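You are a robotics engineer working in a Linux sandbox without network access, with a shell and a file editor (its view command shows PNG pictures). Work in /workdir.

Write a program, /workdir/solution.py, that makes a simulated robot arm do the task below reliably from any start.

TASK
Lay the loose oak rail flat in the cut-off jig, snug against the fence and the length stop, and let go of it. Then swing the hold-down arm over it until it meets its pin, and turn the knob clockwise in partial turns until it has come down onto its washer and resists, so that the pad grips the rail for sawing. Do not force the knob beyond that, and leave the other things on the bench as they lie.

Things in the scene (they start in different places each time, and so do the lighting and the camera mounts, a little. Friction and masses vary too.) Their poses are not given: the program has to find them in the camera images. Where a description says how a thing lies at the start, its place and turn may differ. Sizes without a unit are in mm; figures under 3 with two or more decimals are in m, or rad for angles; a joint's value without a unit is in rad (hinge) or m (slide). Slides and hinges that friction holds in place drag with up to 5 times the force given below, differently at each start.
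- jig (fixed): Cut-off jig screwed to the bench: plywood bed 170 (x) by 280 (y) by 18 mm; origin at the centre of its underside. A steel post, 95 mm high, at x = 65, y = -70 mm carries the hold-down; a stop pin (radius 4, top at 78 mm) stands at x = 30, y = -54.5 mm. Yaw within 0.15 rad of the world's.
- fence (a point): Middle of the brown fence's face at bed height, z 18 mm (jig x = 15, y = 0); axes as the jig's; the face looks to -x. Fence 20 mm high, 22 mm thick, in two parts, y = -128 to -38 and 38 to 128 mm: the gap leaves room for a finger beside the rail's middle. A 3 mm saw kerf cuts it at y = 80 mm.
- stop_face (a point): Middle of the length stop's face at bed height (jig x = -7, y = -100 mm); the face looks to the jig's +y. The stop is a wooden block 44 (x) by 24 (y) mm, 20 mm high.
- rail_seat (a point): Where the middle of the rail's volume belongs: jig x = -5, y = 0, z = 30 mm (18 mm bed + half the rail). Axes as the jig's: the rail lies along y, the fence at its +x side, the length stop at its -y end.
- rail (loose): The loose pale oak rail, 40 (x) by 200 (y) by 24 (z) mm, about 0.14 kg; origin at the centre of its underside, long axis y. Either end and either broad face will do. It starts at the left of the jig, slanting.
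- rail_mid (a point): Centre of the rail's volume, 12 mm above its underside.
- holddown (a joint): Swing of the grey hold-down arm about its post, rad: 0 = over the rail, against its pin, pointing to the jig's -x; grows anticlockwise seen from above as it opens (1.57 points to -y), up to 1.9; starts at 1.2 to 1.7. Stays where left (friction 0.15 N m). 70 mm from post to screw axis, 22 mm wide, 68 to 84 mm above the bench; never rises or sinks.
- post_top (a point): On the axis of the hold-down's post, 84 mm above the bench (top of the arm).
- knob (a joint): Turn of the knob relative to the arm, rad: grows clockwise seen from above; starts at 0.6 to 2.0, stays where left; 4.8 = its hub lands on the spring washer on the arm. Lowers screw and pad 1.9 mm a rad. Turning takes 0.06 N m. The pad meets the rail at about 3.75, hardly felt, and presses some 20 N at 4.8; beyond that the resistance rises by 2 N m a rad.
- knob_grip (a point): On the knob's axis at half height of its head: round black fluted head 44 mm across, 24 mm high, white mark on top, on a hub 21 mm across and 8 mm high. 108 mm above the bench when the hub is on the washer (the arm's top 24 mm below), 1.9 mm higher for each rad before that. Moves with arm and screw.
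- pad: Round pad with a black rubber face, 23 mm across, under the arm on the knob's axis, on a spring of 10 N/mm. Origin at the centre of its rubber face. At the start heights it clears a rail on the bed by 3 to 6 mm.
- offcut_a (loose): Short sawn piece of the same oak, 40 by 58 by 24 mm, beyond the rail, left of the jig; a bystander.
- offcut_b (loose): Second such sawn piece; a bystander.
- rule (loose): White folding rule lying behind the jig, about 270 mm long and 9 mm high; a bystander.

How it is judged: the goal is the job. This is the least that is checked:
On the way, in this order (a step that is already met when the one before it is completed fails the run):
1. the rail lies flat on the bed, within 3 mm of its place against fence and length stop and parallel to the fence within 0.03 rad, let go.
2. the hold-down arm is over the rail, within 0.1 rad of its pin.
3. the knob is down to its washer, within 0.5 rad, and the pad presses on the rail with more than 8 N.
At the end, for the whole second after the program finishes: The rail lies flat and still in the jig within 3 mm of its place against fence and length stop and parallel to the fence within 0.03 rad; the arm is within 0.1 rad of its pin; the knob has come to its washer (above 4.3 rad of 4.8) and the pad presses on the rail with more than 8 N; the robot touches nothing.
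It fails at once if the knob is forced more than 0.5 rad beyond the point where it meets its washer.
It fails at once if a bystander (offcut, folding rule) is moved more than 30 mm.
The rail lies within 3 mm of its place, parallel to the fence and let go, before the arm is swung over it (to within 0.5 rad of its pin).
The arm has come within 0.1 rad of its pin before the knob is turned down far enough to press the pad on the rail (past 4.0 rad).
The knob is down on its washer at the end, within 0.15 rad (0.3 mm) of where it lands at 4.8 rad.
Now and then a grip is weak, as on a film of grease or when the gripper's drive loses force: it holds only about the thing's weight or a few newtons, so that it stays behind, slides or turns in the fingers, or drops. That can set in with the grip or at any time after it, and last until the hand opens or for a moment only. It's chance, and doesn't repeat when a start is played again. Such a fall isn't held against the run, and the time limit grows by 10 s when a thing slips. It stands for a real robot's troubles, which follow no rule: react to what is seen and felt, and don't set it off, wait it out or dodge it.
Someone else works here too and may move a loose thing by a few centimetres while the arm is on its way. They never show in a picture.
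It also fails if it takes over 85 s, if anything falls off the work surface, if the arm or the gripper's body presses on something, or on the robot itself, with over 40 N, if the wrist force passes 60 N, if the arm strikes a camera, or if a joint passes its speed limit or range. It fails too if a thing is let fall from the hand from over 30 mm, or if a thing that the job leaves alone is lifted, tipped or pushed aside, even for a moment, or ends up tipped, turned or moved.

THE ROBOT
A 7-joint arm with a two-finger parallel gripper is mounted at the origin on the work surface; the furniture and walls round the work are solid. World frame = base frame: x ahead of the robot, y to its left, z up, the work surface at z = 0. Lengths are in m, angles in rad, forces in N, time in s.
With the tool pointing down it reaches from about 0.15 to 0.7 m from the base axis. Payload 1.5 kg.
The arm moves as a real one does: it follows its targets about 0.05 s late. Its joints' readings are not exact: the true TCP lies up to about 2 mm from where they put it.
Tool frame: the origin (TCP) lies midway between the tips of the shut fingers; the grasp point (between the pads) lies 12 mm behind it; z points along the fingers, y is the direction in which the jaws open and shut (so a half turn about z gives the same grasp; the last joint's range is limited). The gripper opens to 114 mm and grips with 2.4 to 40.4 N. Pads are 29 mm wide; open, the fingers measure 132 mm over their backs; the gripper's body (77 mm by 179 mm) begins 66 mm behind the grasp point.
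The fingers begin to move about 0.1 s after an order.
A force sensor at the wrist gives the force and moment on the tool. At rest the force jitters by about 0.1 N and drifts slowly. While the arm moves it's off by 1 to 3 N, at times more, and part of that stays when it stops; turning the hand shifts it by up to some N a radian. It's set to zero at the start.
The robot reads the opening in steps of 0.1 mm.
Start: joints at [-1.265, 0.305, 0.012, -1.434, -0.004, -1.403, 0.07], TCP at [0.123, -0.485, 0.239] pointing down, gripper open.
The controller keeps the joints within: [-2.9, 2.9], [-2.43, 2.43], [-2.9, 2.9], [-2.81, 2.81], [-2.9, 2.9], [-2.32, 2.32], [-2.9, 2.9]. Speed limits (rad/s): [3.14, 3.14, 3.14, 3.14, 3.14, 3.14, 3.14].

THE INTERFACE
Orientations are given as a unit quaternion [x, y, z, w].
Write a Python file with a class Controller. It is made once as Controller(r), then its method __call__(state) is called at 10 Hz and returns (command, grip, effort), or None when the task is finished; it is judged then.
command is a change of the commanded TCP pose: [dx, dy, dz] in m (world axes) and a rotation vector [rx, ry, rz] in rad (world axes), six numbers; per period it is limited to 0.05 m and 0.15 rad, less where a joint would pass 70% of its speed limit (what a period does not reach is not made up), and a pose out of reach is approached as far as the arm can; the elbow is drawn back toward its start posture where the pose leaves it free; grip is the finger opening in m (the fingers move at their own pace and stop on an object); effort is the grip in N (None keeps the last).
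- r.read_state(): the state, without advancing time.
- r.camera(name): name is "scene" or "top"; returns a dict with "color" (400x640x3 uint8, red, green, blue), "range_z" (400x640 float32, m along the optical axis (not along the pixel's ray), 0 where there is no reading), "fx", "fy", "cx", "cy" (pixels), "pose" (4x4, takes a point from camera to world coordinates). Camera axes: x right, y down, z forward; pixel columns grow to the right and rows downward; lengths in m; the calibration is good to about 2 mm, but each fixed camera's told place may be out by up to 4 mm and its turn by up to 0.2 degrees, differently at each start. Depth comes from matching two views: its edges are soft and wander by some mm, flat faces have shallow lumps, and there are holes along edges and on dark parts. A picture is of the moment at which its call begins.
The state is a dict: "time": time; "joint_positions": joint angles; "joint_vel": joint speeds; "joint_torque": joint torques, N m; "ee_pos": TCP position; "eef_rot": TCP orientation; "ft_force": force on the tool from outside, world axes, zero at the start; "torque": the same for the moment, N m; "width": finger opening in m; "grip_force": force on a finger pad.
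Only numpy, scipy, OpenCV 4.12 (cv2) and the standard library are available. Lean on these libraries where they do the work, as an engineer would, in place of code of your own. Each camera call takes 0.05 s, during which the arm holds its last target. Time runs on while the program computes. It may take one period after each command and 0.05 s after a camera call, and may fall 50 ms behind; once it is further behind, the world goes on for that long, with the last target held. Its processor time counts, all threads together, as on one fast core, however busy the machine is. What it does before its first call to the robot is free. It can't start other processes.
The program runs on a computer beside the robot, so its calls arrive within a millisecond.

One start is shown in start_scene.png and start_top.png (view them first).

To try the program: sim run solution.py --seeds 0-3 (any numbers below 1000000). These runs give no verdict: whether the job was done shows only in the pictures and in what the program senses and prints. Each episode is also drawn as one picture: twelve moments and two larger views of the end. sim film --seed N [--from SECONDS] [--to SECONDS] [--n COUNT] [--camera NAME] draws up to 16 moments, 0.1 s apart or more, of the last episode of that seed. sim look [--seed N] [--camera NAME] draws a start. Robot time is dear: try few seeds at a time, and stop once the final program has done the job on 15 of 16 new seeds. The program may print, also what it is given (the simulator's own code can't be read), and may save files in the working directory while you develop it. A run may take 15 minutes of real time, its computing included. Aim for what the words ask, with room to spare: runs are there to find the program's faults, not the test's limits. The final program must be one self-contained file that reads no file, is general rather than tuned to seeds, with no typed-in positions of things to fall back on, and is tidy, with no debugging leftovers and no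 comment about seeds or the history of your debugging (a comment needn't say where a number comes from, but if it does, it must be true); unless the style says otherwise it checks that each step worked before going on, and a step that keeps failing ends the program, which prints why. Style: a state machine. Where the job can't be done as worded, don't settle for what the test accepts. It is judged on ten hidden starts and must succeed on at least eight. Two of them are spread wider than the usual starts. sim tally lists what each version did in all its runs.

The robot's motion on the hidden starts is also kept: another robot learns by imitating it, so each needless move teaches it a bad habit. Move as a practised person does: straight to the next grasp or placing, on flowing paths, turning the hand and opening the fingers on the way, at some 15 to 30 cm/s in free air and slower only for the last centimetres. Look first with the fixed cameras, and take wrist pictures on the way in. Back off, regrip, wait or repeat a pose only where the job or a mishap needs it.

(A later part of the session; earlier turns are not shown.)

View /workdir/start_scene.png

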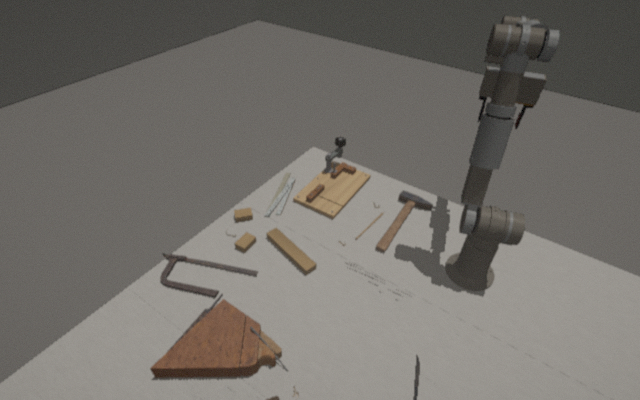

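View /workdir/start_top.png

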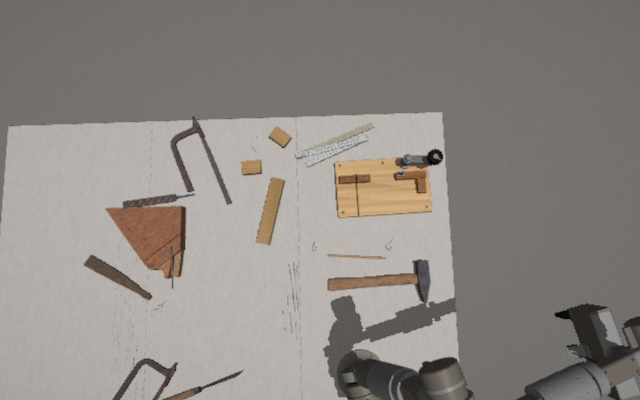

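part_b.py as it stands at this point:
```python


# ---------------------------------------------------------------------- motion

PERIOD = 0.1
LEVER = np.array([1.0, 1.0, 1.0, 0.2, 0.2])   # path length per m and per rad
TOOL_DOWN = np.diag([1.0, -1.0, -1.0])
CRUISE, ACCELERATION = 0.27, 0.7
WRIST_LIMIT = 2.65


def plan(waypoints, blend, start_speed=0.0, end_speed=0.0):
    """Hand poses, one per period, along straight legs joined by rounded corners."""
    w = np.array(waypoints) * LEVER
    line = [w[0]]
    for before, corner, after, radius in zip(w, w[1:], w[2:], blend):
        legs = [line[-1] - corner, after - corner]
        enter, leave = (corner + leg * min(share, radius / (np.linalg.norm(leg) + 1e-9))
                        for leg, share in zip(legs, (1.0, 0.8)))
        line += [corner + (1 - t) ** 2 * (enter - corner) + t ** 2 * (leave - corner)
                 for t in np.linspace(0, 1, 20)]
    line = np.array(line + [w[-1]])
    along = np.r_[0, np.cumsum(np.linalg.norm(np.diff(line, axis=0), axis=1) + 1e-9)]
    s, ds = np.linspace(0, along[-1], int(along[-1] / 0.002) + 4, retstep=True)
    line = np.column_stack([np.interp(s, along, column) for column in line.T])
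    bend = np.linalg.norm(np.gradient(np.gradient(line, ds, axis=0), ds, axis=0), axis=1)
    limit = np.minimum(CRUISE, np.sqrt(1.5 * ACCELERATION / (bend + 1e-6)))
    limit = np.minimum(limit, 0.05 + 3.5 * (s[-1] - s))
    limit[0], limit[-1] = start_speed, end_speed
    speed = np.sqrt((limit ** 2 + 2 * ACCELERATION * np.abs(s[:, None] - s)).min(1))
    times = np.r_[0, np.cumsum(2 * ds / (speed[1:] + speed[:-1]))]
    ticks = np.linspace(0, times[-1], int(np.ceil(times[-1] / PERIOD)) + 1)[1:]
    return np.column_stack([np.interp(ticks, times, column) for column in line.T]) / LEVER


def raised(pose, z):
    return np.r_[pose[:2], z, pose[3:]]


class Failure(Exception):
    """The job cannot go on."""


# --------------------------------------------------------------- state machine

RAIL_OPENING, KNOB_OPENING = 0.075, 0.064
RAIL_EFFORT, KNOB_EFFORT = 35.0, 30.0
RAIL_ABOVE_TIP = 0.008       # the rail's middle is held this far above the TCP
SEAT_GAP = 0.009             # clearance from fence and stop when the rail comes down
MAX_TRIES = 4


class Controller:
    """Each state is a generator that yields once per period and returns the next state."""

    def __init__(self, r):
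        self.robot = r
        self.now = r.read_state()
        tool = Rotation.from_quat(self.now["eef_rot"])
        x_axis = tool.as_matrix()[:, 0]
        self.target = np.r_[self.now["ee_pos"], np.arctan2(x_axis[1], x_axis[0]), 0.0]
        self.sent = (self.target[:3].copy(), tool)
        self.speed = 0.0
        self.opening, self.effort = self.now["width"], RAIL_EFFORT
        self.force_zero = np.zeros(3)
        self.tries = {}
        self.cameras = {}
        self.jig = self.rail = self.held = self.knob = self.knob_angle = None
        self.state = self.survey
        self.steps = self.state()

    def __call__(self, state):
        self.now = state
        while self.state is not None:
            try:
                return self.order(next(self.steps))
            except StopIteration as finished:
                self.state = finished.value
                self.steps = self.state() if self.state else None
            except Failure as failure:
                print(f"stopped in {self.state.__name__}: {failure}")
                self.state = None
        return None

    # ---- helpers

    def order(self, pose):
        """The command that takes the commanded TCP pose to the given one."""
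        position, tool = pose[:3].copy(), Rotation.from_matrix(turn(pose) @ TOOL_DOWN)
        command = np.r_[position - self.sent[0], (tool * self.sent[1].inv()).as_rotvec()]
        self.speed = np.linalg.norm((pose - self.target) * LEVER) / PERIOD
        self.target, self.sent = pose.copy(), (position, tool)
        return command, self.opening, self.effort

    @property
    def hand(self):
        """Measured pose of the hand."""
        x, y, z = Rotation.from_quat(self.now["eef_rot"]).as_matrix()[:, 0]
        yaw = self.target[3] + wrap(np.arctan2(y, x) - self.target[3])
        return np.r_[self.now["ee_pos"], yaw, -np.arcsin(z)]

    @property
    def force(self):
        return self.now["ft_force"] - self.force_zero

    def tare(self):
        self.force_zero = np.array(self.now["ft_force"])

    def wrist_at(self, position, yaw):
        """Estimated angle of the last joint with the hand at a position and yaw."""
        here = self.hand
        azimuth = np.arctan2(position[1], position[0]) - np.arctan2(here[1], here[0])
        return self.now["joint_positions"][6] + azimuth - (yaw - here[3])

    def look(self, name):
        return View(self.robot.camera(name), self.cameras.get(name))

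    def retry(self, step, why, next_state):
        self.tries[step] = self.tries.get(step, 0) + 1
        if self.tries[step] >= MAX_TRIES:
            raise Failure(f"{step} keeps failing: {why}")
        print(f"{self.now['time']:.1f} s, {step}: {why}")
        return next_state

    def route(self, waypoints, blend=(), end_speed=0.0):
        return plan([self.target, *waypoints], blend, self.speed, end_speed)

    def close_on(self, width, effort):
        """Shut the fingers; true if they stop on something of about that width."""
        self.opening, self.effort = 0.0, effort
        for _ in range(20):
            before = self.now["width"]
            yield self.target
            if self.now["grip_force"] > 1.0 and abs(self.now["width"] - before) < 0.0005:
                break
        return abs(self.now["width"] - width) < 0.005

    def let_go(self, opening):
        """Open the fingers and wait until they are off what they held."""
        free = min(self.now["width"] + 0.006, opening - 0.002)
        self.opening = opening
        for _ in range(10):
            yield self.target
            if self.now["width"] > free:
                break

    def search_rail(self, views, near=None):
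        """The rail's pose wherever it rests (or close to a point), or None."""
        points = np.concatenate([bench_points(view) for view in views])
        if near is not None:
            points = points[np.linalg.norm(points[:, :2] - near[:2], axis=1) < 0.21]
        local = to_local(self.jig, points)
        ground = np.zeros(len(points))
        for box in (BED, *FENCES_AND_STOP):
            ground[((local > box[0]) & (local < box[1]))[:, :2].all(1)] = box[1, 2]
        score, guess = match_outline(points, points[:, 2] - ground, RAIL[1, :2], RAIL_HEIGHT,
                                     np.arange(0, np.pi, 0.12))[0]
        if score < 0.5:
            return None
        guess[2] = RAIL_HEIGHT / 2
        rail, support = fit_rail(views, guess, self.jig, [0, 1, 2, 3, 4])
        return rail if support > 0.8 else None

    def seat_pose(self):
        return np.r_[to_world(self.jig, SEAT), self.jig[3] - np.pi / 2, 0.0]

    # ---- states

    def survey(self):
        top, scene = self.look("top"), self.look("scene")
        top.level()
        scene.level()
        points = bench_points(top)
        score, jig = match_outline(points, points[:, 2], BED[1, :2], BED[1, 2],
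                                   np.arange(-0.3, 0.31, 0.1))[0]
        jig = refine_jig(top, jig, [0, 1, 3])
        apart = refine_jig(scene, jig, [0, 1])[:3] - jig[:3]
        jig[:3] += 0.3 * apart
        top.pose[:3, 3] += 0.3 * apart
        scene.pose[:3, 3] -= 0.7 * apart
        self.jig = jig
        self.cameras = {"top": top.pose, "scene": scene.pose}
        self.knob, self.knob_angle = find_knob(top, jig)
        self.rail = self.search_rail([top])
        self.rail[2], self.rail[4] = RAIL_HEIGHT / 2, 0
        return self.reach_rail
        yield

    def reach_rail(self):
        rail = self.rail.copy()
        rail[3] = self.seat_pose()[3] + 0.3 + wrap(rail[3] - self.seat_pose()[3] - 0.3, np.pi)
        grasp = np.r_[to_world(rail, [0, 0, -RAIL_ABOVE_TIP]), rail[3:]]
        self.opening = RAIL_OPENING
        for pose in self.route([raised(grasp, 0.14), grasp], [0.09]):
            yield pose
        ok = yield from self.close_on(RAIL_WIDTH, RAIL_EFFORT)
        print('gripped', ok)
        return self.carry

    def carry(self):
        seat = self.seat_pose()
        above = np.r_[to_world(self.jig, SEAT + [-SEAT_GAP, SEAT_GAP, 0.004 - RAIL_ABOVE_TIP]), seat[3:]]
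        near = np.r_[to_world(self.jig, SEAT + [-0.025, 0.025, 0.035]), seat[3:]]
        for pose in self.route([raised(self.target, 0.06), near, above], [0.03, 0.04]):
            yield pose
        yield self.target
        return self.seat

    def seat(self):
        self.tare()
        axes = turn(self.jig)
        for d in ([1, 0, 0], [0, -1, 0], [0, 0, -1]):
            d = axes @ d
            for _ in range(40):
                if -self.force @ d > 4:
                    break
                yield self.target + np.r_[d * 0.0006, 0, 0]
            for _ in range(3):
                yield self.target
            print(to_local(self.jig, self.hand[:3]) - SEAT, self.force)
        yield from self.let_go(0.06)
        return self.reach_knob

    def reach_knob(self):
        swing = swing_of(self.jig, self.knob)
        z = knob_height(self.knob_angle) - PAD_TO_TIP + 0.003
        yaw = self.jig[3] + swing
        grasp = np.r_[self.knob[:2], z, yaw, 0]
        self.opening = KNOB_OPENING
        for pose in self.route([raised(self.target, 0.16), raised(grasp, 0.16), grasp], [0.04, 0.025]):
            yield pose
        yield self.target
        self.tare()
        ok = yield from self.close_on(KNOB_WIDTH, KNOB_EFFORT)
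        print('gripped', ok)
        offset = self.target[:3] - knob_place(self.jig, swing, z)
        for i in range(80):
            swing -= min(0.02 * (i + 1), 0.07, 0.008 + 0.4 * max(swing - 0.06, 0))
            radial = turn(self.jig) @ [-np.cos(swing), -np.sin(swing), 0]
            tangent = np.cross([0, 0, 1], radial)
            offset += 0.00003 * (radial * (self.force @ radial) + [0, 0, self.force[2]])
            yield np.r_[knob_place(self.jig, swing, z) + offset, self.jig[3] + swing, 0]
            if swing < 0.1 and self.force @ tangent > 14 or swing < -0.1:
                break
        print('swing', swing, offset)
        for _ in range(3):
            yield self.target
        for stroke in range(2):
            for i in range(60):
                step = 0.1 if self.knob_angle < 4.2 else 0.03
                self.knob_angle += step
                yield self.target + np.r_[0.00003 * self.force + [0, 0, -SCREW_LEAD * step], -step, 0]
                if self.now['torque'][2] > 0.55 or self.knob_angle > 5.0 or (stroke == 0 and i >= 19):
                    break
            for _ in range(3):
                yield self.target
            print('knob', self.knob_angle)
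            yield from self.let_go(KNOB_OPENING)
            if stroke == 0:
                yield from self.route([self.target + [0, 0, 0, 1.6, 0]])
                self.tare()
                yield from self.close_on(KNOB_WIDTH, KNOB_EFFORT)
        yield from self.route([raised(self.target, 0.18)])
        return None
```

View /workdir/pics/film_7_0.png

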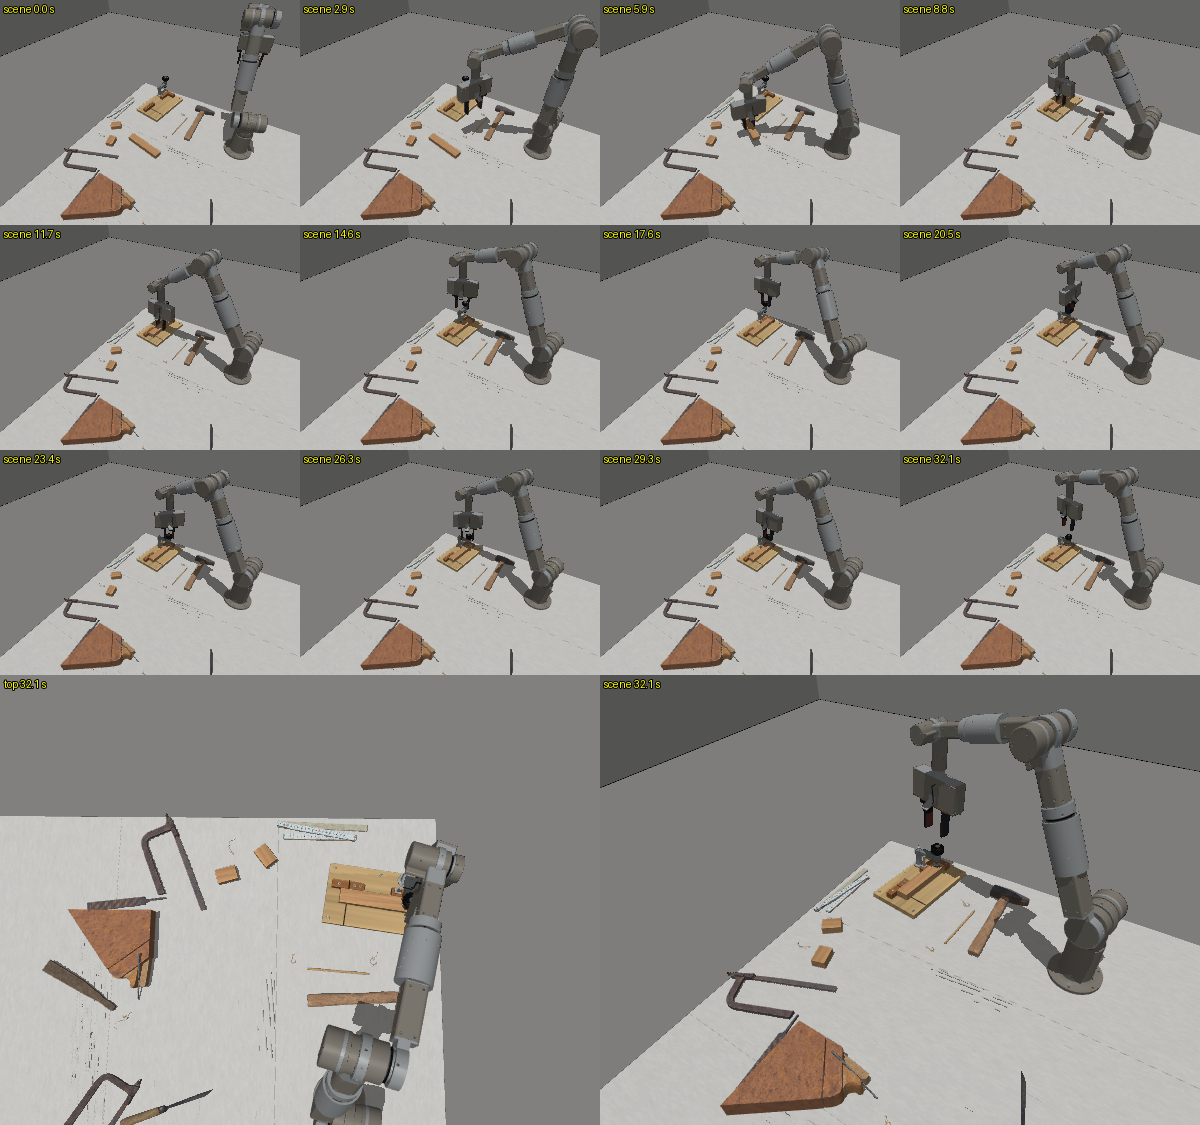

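```bash
cd /workdir; python3 - <<'E'
import pickle,numpy as np
np.set_printoptions(precision=2,suppress=True,linewidth=200)
d=pickle.load(open('data/log_13927037.pkl','rb'))
V=np.array([l['joint_vel'] for l in d['log']]);print(abs(V).max(0),[round(d['log'][i]['time'],1) for i in abs(V).argmax(0)])
for l in d['log'][:28]: print(round(l['time'],2),l['joint_positions'],l['joint_vel'],(l['target']-l['hand'])[:3]*1e3)
for l in d['log'][-22:-6]: print(round(l['time'],2),l['joint_torque'],l['torque'],l['joint_vel'])
s=open('part_b.py').read()
i=s.index("    def seat(self):")
s=s[:i]+'''    def seat(self):
        self.tare()
        inward = turn(self.jig) * [1, -1, -1]
        for _ in range(30):
            pressed = -self.force @ inward
            if np.all(pressed > [4, 5, 3]):
                break
            step = np.clip(0.0006 * (np.array([6, 7, 5]) - pressed), -0.001, [0.003, 0.003, 0.0015])
            yield self.target + np.r_[inward @ step, 0, 0]
        print(to_local(self.jig, self.hand[:3]) - SEAT, self.force)
        self.target = np.r_[self.hand[:3] + inward @ [0.001, 0.001, 0], self.target[3:]]
        yield from self.let_go(0.06)
        return self.reach_knob

    def reach_knob(self):
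        swing = swing_of(self.jig, self.knob)
        z = knob_height(self.knob_angle) - PAD_TO_TIP + 0.003
        yaw = self.jig[3] + swing
        grasp = np.r_[self.knob[:2], z, yaw, 0]
        self.opening = KNOB_OPENING
        for pose in self.route([raised(self.target, 0.16), raised(grasp, 0.16), grasp], [0.04, 0.025]):
            yield pose
        yield self.target
        self.tare()
        ok = yield from self.close_on(KNOB_WIDTH, KNOB_EFFORT)
        print('gripped', ok)
        hist = []
        for i in range(80):
            actual = swing_of(self.jig, self.hand[:3]); hist.append(actual)
            rate = min(0.02 * (i + 1), 0.08, 0.02 + 0.3 * max(actual - 0.1, 0))
            swing -= rate
            yield np.r_[knob_place(self.jig, swing, z), self.jig[3] + actual - 1.5 * rate * (actual > 0.1), 0]
            if actual < 0.12 and hist[-4] - actual < 0.004:
                break
        print('swing', swing, actual)
        yield np.r_[self.hand[:3] + turn(self.jig) @ [0, 0.003, 0], self.hand[3], 0]
        for stroke in range(2):
            for i in range(90):
                step = 0.12 if self.knob_angle < 4.3 else 0.02
                self.knob_angle += step
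                yield self.target + np.r_[0, 0, -SCREW_LEAD * step, -step, 0]
                if self.now['torque'][2] > 1.0 or self.knob_angle > 5.15 or (stroke == 0 and i >= 15):
                    break
            for _ in range(5):
                yield self.target
            print('knob', self.knob_angle)
            yield from self.let_go(KNOB_OPENING)
            if stroke == 0:
                yield from self.route([self.target + [0, 0, 0, 1.6, 0]])
                yield from self.close_on(KNOB_WIDTH, KNOB_EFFORT)
        up = raised(self.target, 0.18)
        yield from self.route([up, np.r_[0.3, -0.35, 0.2, up[3:]]], [0.03])
        for _ in range(2):
            k, a = find_knob(self.look('top'), self.jig)
            print('final', swing_of(self.jig, k), a)
        return None
'''
s=s.replace('''        command = np.r_[position - self.sent[0]''','''        if self.state in (self.reach_rail, self.carry):
            self.trim += 0.1 * ((self.past[0] + self.past[1]) / 2 - self.now["ee_pos"])
        self.past = [self.past[1], position]
        position = position + self.trim
        command = np.r_[position - self.sent[0]''').replace("        self.speed = 0.0\n","        self.speed = 0.0\n        self.trim = np.zeros(3)\n        self.past = [self.target[:3]] * 2\n")
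open('part_b.py','w').write(s)
E
cat part_a.py part_b.py dev_tail.py > dev.py; sim run dev.py --seeds 1-2
```

```text
[0.53 0.5  0.36 0.6  0.35 0.62 1.35] [2.5, 3.4, 25.7, 0.8, 30.0, 14.0, 14.7]
0.0 [-1.26  0.3   0.01 -1.43 -0.   -1.4   0.07] [-0. -0. -0.  0. -0.  0. -0.] [ 1.31  3.11 -0.42]
0.42 [-1.26  0.3   0.01 -1.43 -0.   -1.4   0.07] [ 0.01 -0.05 -0.   -0.01 -0.07  0.02  0.03] [ 5.72 12.42 -2.68]
0.53 [-1.26  0.29  0.01 -1.45 -0.01 -1.4   0.07] [ 0.12 -0.18  0.01 -0.28 -0.01  0.    0.04] [12.49 21.48 -4.43]
0.62 [-1.24  0.27  0.02 -1.49 -0.01 -1.38  0.07] [ 0.22 -0.29  0.04 -0.42  0.    0.1  -0.  ] [15.24 30.55 -5.29]
0.72 [-1.21  0.23  0.02 -1.54 -0.01 -1.37  0.07] [ 0.3  -0.4   0.06 -0.58  0.03  0.15  0.03] [17.62 35.32 -6.12]
0.82 [-1.18  0.19  0.03 -1.6  -0.01 -1.35  0.08] [ 0.34 -0.43  0.09 -0.6   0.    0.17  0.05] [17.33 36.23 -6.53]
0.93 [-1.15  0.15  0.04 -1.66 -0.01 -1.33  0.09] [ 0.36 -0.41  0.1  -0.57 -0.01  0.17  0.08] [16.81 35.65 -6.72]
1.02 [-1.11  0.11  0.05 -1.71 -0.01 -1.32  0.1 ] [ 0.37 -0.39  0.12 -0.53  0.    0.15  0.12] [16.32 35.53 -6.84]
1.12 [-1.07  0.07  0.06 -1.76 -0.01 -1.3   0.11] [ 0.39 -0.37  0.15 -0.5  -0.    0.13  0.15] [16.07 35.51 -6.94]
1.23 [-1.03  0.04  0.08 -1.81 -0.01 -1.29  0.13] [ 0.4  -0.35  0.17 -0.46  0.02  0.12  0.18] [15.95 35.32 -7.01]
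1.32 [-0.99  0.    0.09 -1.86 -0.   -1.28  0.15] [ 0.41 -0.33  0.19 -0.43  0.03  0.11  0.22] [15.75 35.24 -7.05]
1.43 [-0.95 -0.03  0.11 -1.9   0.   -1.27  0.17] [ 0.43 -0.31  0.21 -0.39  0.04  0.1   0.25] [15.71 35.07 -7.08]
1.52 [-0.9  -0.06  0.13 -1.93  0.   -1.26  0.2 ] [ 0.45 -0.28  0.22 -0.35  0.05  0.09  0.28] [15.68 35.05 -7.1 ]
1.62 [-0.86 -0.09  0.16 -1.97  0.01 -1.26  0.23] [ 0.47 -0.24  0.23 -0.31  0.06  0.08  0.31] [15.91 35.02 -7.11]
1.73 [-0.81 -0.11  0.18 -1.99  0.02 -1.25  0.26] [ 0.48 -0.21  0.24 -0.27  0.07  0.08  0.34] [16.26 35.27 -7.12]
1.82 [-0.76 -0.13  0.21 -2.02  0.02 -1.24  0.29] [ 0.47 -0.16  0.28 -0.23  0.07  0.08  0.36] [16.79 35.71 -7.13]
1.93 [-0.71 -0.14  0.24 -2.04  0.03 -1.24  0.33] [ 0.5  -0.12  0.29 -0.19  0.08  0.09  0.39] [16.79 35.68 -7.13]
2.02 [-0.66 -0.15  0.27 -2.06  0.04 -1.23  0.37] [ 0.52 -0.07  0.3  -0.15  0.07  0.1   0.42] [16.56 35.49 -7.14]
2.12 [-0.61 -0.15  0.3  -2.07  0.04 -1.22  0.42] [ 0.53 -0.02  0.31 -0.1   0.05  0.11  0.43] [16.31 35.26 -7.15]
2.23 [-0.56 -0.15  0.33 -2.08  0.05 -1.21  0.46] [ 0.51  0.    0.33 -0.05  0.03  0.1   0.45] [15.97 35.09 -7.55]
2.33 [-0.51 -0.15  0.36 -2.08  0.05 -1.2   0.51] [ 0.53  0.08  0.34 -0.01  0.01  0.1   0.46] [15.81 34.23 -8.3 ]
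2.42 [-0.45 -0.14  0.39 -2.08  0.05 -1.19  0.55] [0.5  0.14 0.29 0.   0.02 0.13 0.45] [15.99 33.71 -7.98]
2.52 [-0.4  -0.12  0.42 -2.08  0.05 -1.18  0.6 ] [ 0.53  0.19  0.28  0.05 -0.05  0.06  0.45] [18.76 33.42 -6.61]
2.62 [-0.35 -0.1   0.45 -2.07  0.04 -1.17  0.64] [ 0.52  0.24  0.25  0.12 -0.1   0.14  0.45] [20.48 33.69 -6.36]
2.73 [-0.3  -0.07  0.47 -2.05  0.03 -1.16  0.69] [ 0.52  0.29  0.23  0.17 -0.13  0.12  0.45] [19.85 33.79 -6.47]
2.83 [-0.24 -0.04  0.49 -2.04  0.02 -1.15  0.73] [ 0.51  0.33  0.2   0.21 -0.17  0.1   0.42] [19.4  33.88 -6.57]
2.92 [-0.19 -0.01  0.51 -2.01  0.   -1.14  0.77] [ 0.51  0.36  0.17  0.25 -0.2   0.08  0.4 ] [19.22 33.9  -6.66]
3.02 [-0.14  0.03  0.53 -1.98 -0.02 -1.13  0.81] [ 0.52  0.39  0.12  0.3  -0.22  0.05  0.37] [19.06 33.97 -6.76]
28.73 [  4.15 -16.29   0.04  11.11   1.49   0.17   0.14] [-0.84  0.79  0.12] [ 0.01  0.01 -0.02  0.01  0.02 -0.01  0.29]
28.82 [  4.13 -16.07   0.02  11.1    1.47   0.27   0.18] [-0.8   0.82  0.12] [ 0.01  0.01 -0.02  0.01  0.02  0.    0.28]
28.93 [  4.04 -16.07  -0.03  10.99   1.41   0.32   0.2 ] [-0.81  0.76  0.11] [ 0.01  0.01 -0.02  0.01  0.02  0.    0.28]
29.02 [  3.94 -16.03  -0.09  10.89   1.4    0.36   0.17] [-0.77  0.74  0.13] [ 0.01  0.01 -0.02  0.01  0.02  0.    0.28]
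29.12 [  3.93 -16.08  -0.17  10.84   1.39   0.41   0.18] [-0.78  0.71  0.11] [ 0.01  0.01 -0.02  0.01  0.02  0.    0.29]
29.23 [  3.87 -16.08  -0.17  10.8    1.4    0.43   0.17] [-0.74  0.68  0.11] [ 0.01  0.01 -0.02  0.01  0.01  0.    0.29]
29.32 [  3.93 -16.03  -0.19  10.68   1.38   0.54   0.2 ] [-0.77  0.7   0.12] [ 0.01  0.01 -0.02  0.01  0.02 -0.    0.29]
29.43 [  3.51 -15.93  -0.47  10.65   1.51   0.57   0.56] [-0.73  0.71  0.48] [ 0.01  0.01 -0.01  0.   -0.   -0.    0.14]
29.52 [  3.06 -15.61  -0.72  10.65   1.58   0.6    0.99] [-0.57  0.76  0.84] [ 0.02  0.   -0.01  0.    0.04 -0.02  0.27]
29.62 [  0.17 -15.88   0.93  10.35   1.39   1.25   0.95] [-0.54  0.95  0.85] [ 0.    0.   -0.    0.    0.01 -0.    0.05]
29.73 [  0.53 -16.16   1.49   9.85   1.     1.67   0.89] [-0.55  1.19  0.77] [-0.03 -0.    0.04  0.   -0.02 -0.01  0.07]
29.82 [  0.57 -17.23   1.75   9.36   1.04   1.78   0.89] [-0.45  1.31  0.78] [-0.03 -0.    0.04  0.   -0.03 -0.01  0.02]
29.93 [  0.46 -18.24   1.88   8.91   1.     1.83   0.91] [-0.38  1.43  0.78] [-0.03 -0.    0.04  0.   -0.03 -0.01  0.02]
30.02 [ -1.12 -19.53  -0.08   8.18  -0.29   0.23  -0.08] [-0.14  0.06  0.  ] [ 0.06  0.01  0.03 -0.    0.35  0.14 -0.57]
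30.12 [ -3.33 -23.82  -1.7    9.25  -1.03  -0.39  -0.07] [ 0.12 -0.11  0.01] [-0.01 -0.01  0.03  0.01 -0.27 -0.14 -0.05]
30.23 [ -1.   -26.03  -0.47  10.36  -0.73  -0.26  -0.01] [-0.  0.  0.] [-0.09 -0.12  0.02  0.13 -0.07 -0.35  0.  ]
seed 1: ran (27.51 s, 0.21 s of it while the program computed)
  peaks (forces smoothed over 0.04 s; joint_speed as a share of its limit): {'wrist_N': 18.02, 'joint_speed': 1.06}
  printed:
    gripped True
    [-0.0009  0.0009 -0.0102] [-10.4295   5.4106  14.1814]
    gripped True
    swing -0.1970695540747301 -0.01902122798791109
    knob 3.049264511348418
    knob 4.829264511348409
    final -0.01752338471953723 4.743040765102135
    final -0.011935875647722778 4.748628274173949
    /workdir/data/log_14058188.pkl
seed 2: ran (27.92 s, 0.23 s of it while the program computed)
  peaks (forces smoothed over 0.04 s; joint_speed as a share of its limit): {'wrist_N': 27.01, 'joint_speed': 1.0}; upsets: ['rail was moved 19 mm at 3.4 s']
  printed:
    gripped True
    [-0.0025  0.009  -0.0025] [-5.3071  6.527   6.9532]
    gripped True
    swing -0.3027437172345742 -0.044153967872585916
    knob 3.4552088382805604
    knob 4.815208838280553
    final -0.012119702542914966 4.755919362401769
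    final -0.012119702542914966 4.755919362401769
    /workdir/data/log_14059338.pkl
seed 1 drawn, picture: /workdir/pics/film_9_1.png
seed 2 drawn, picture: /workdir/pics/film_9_2.png
2 run
```

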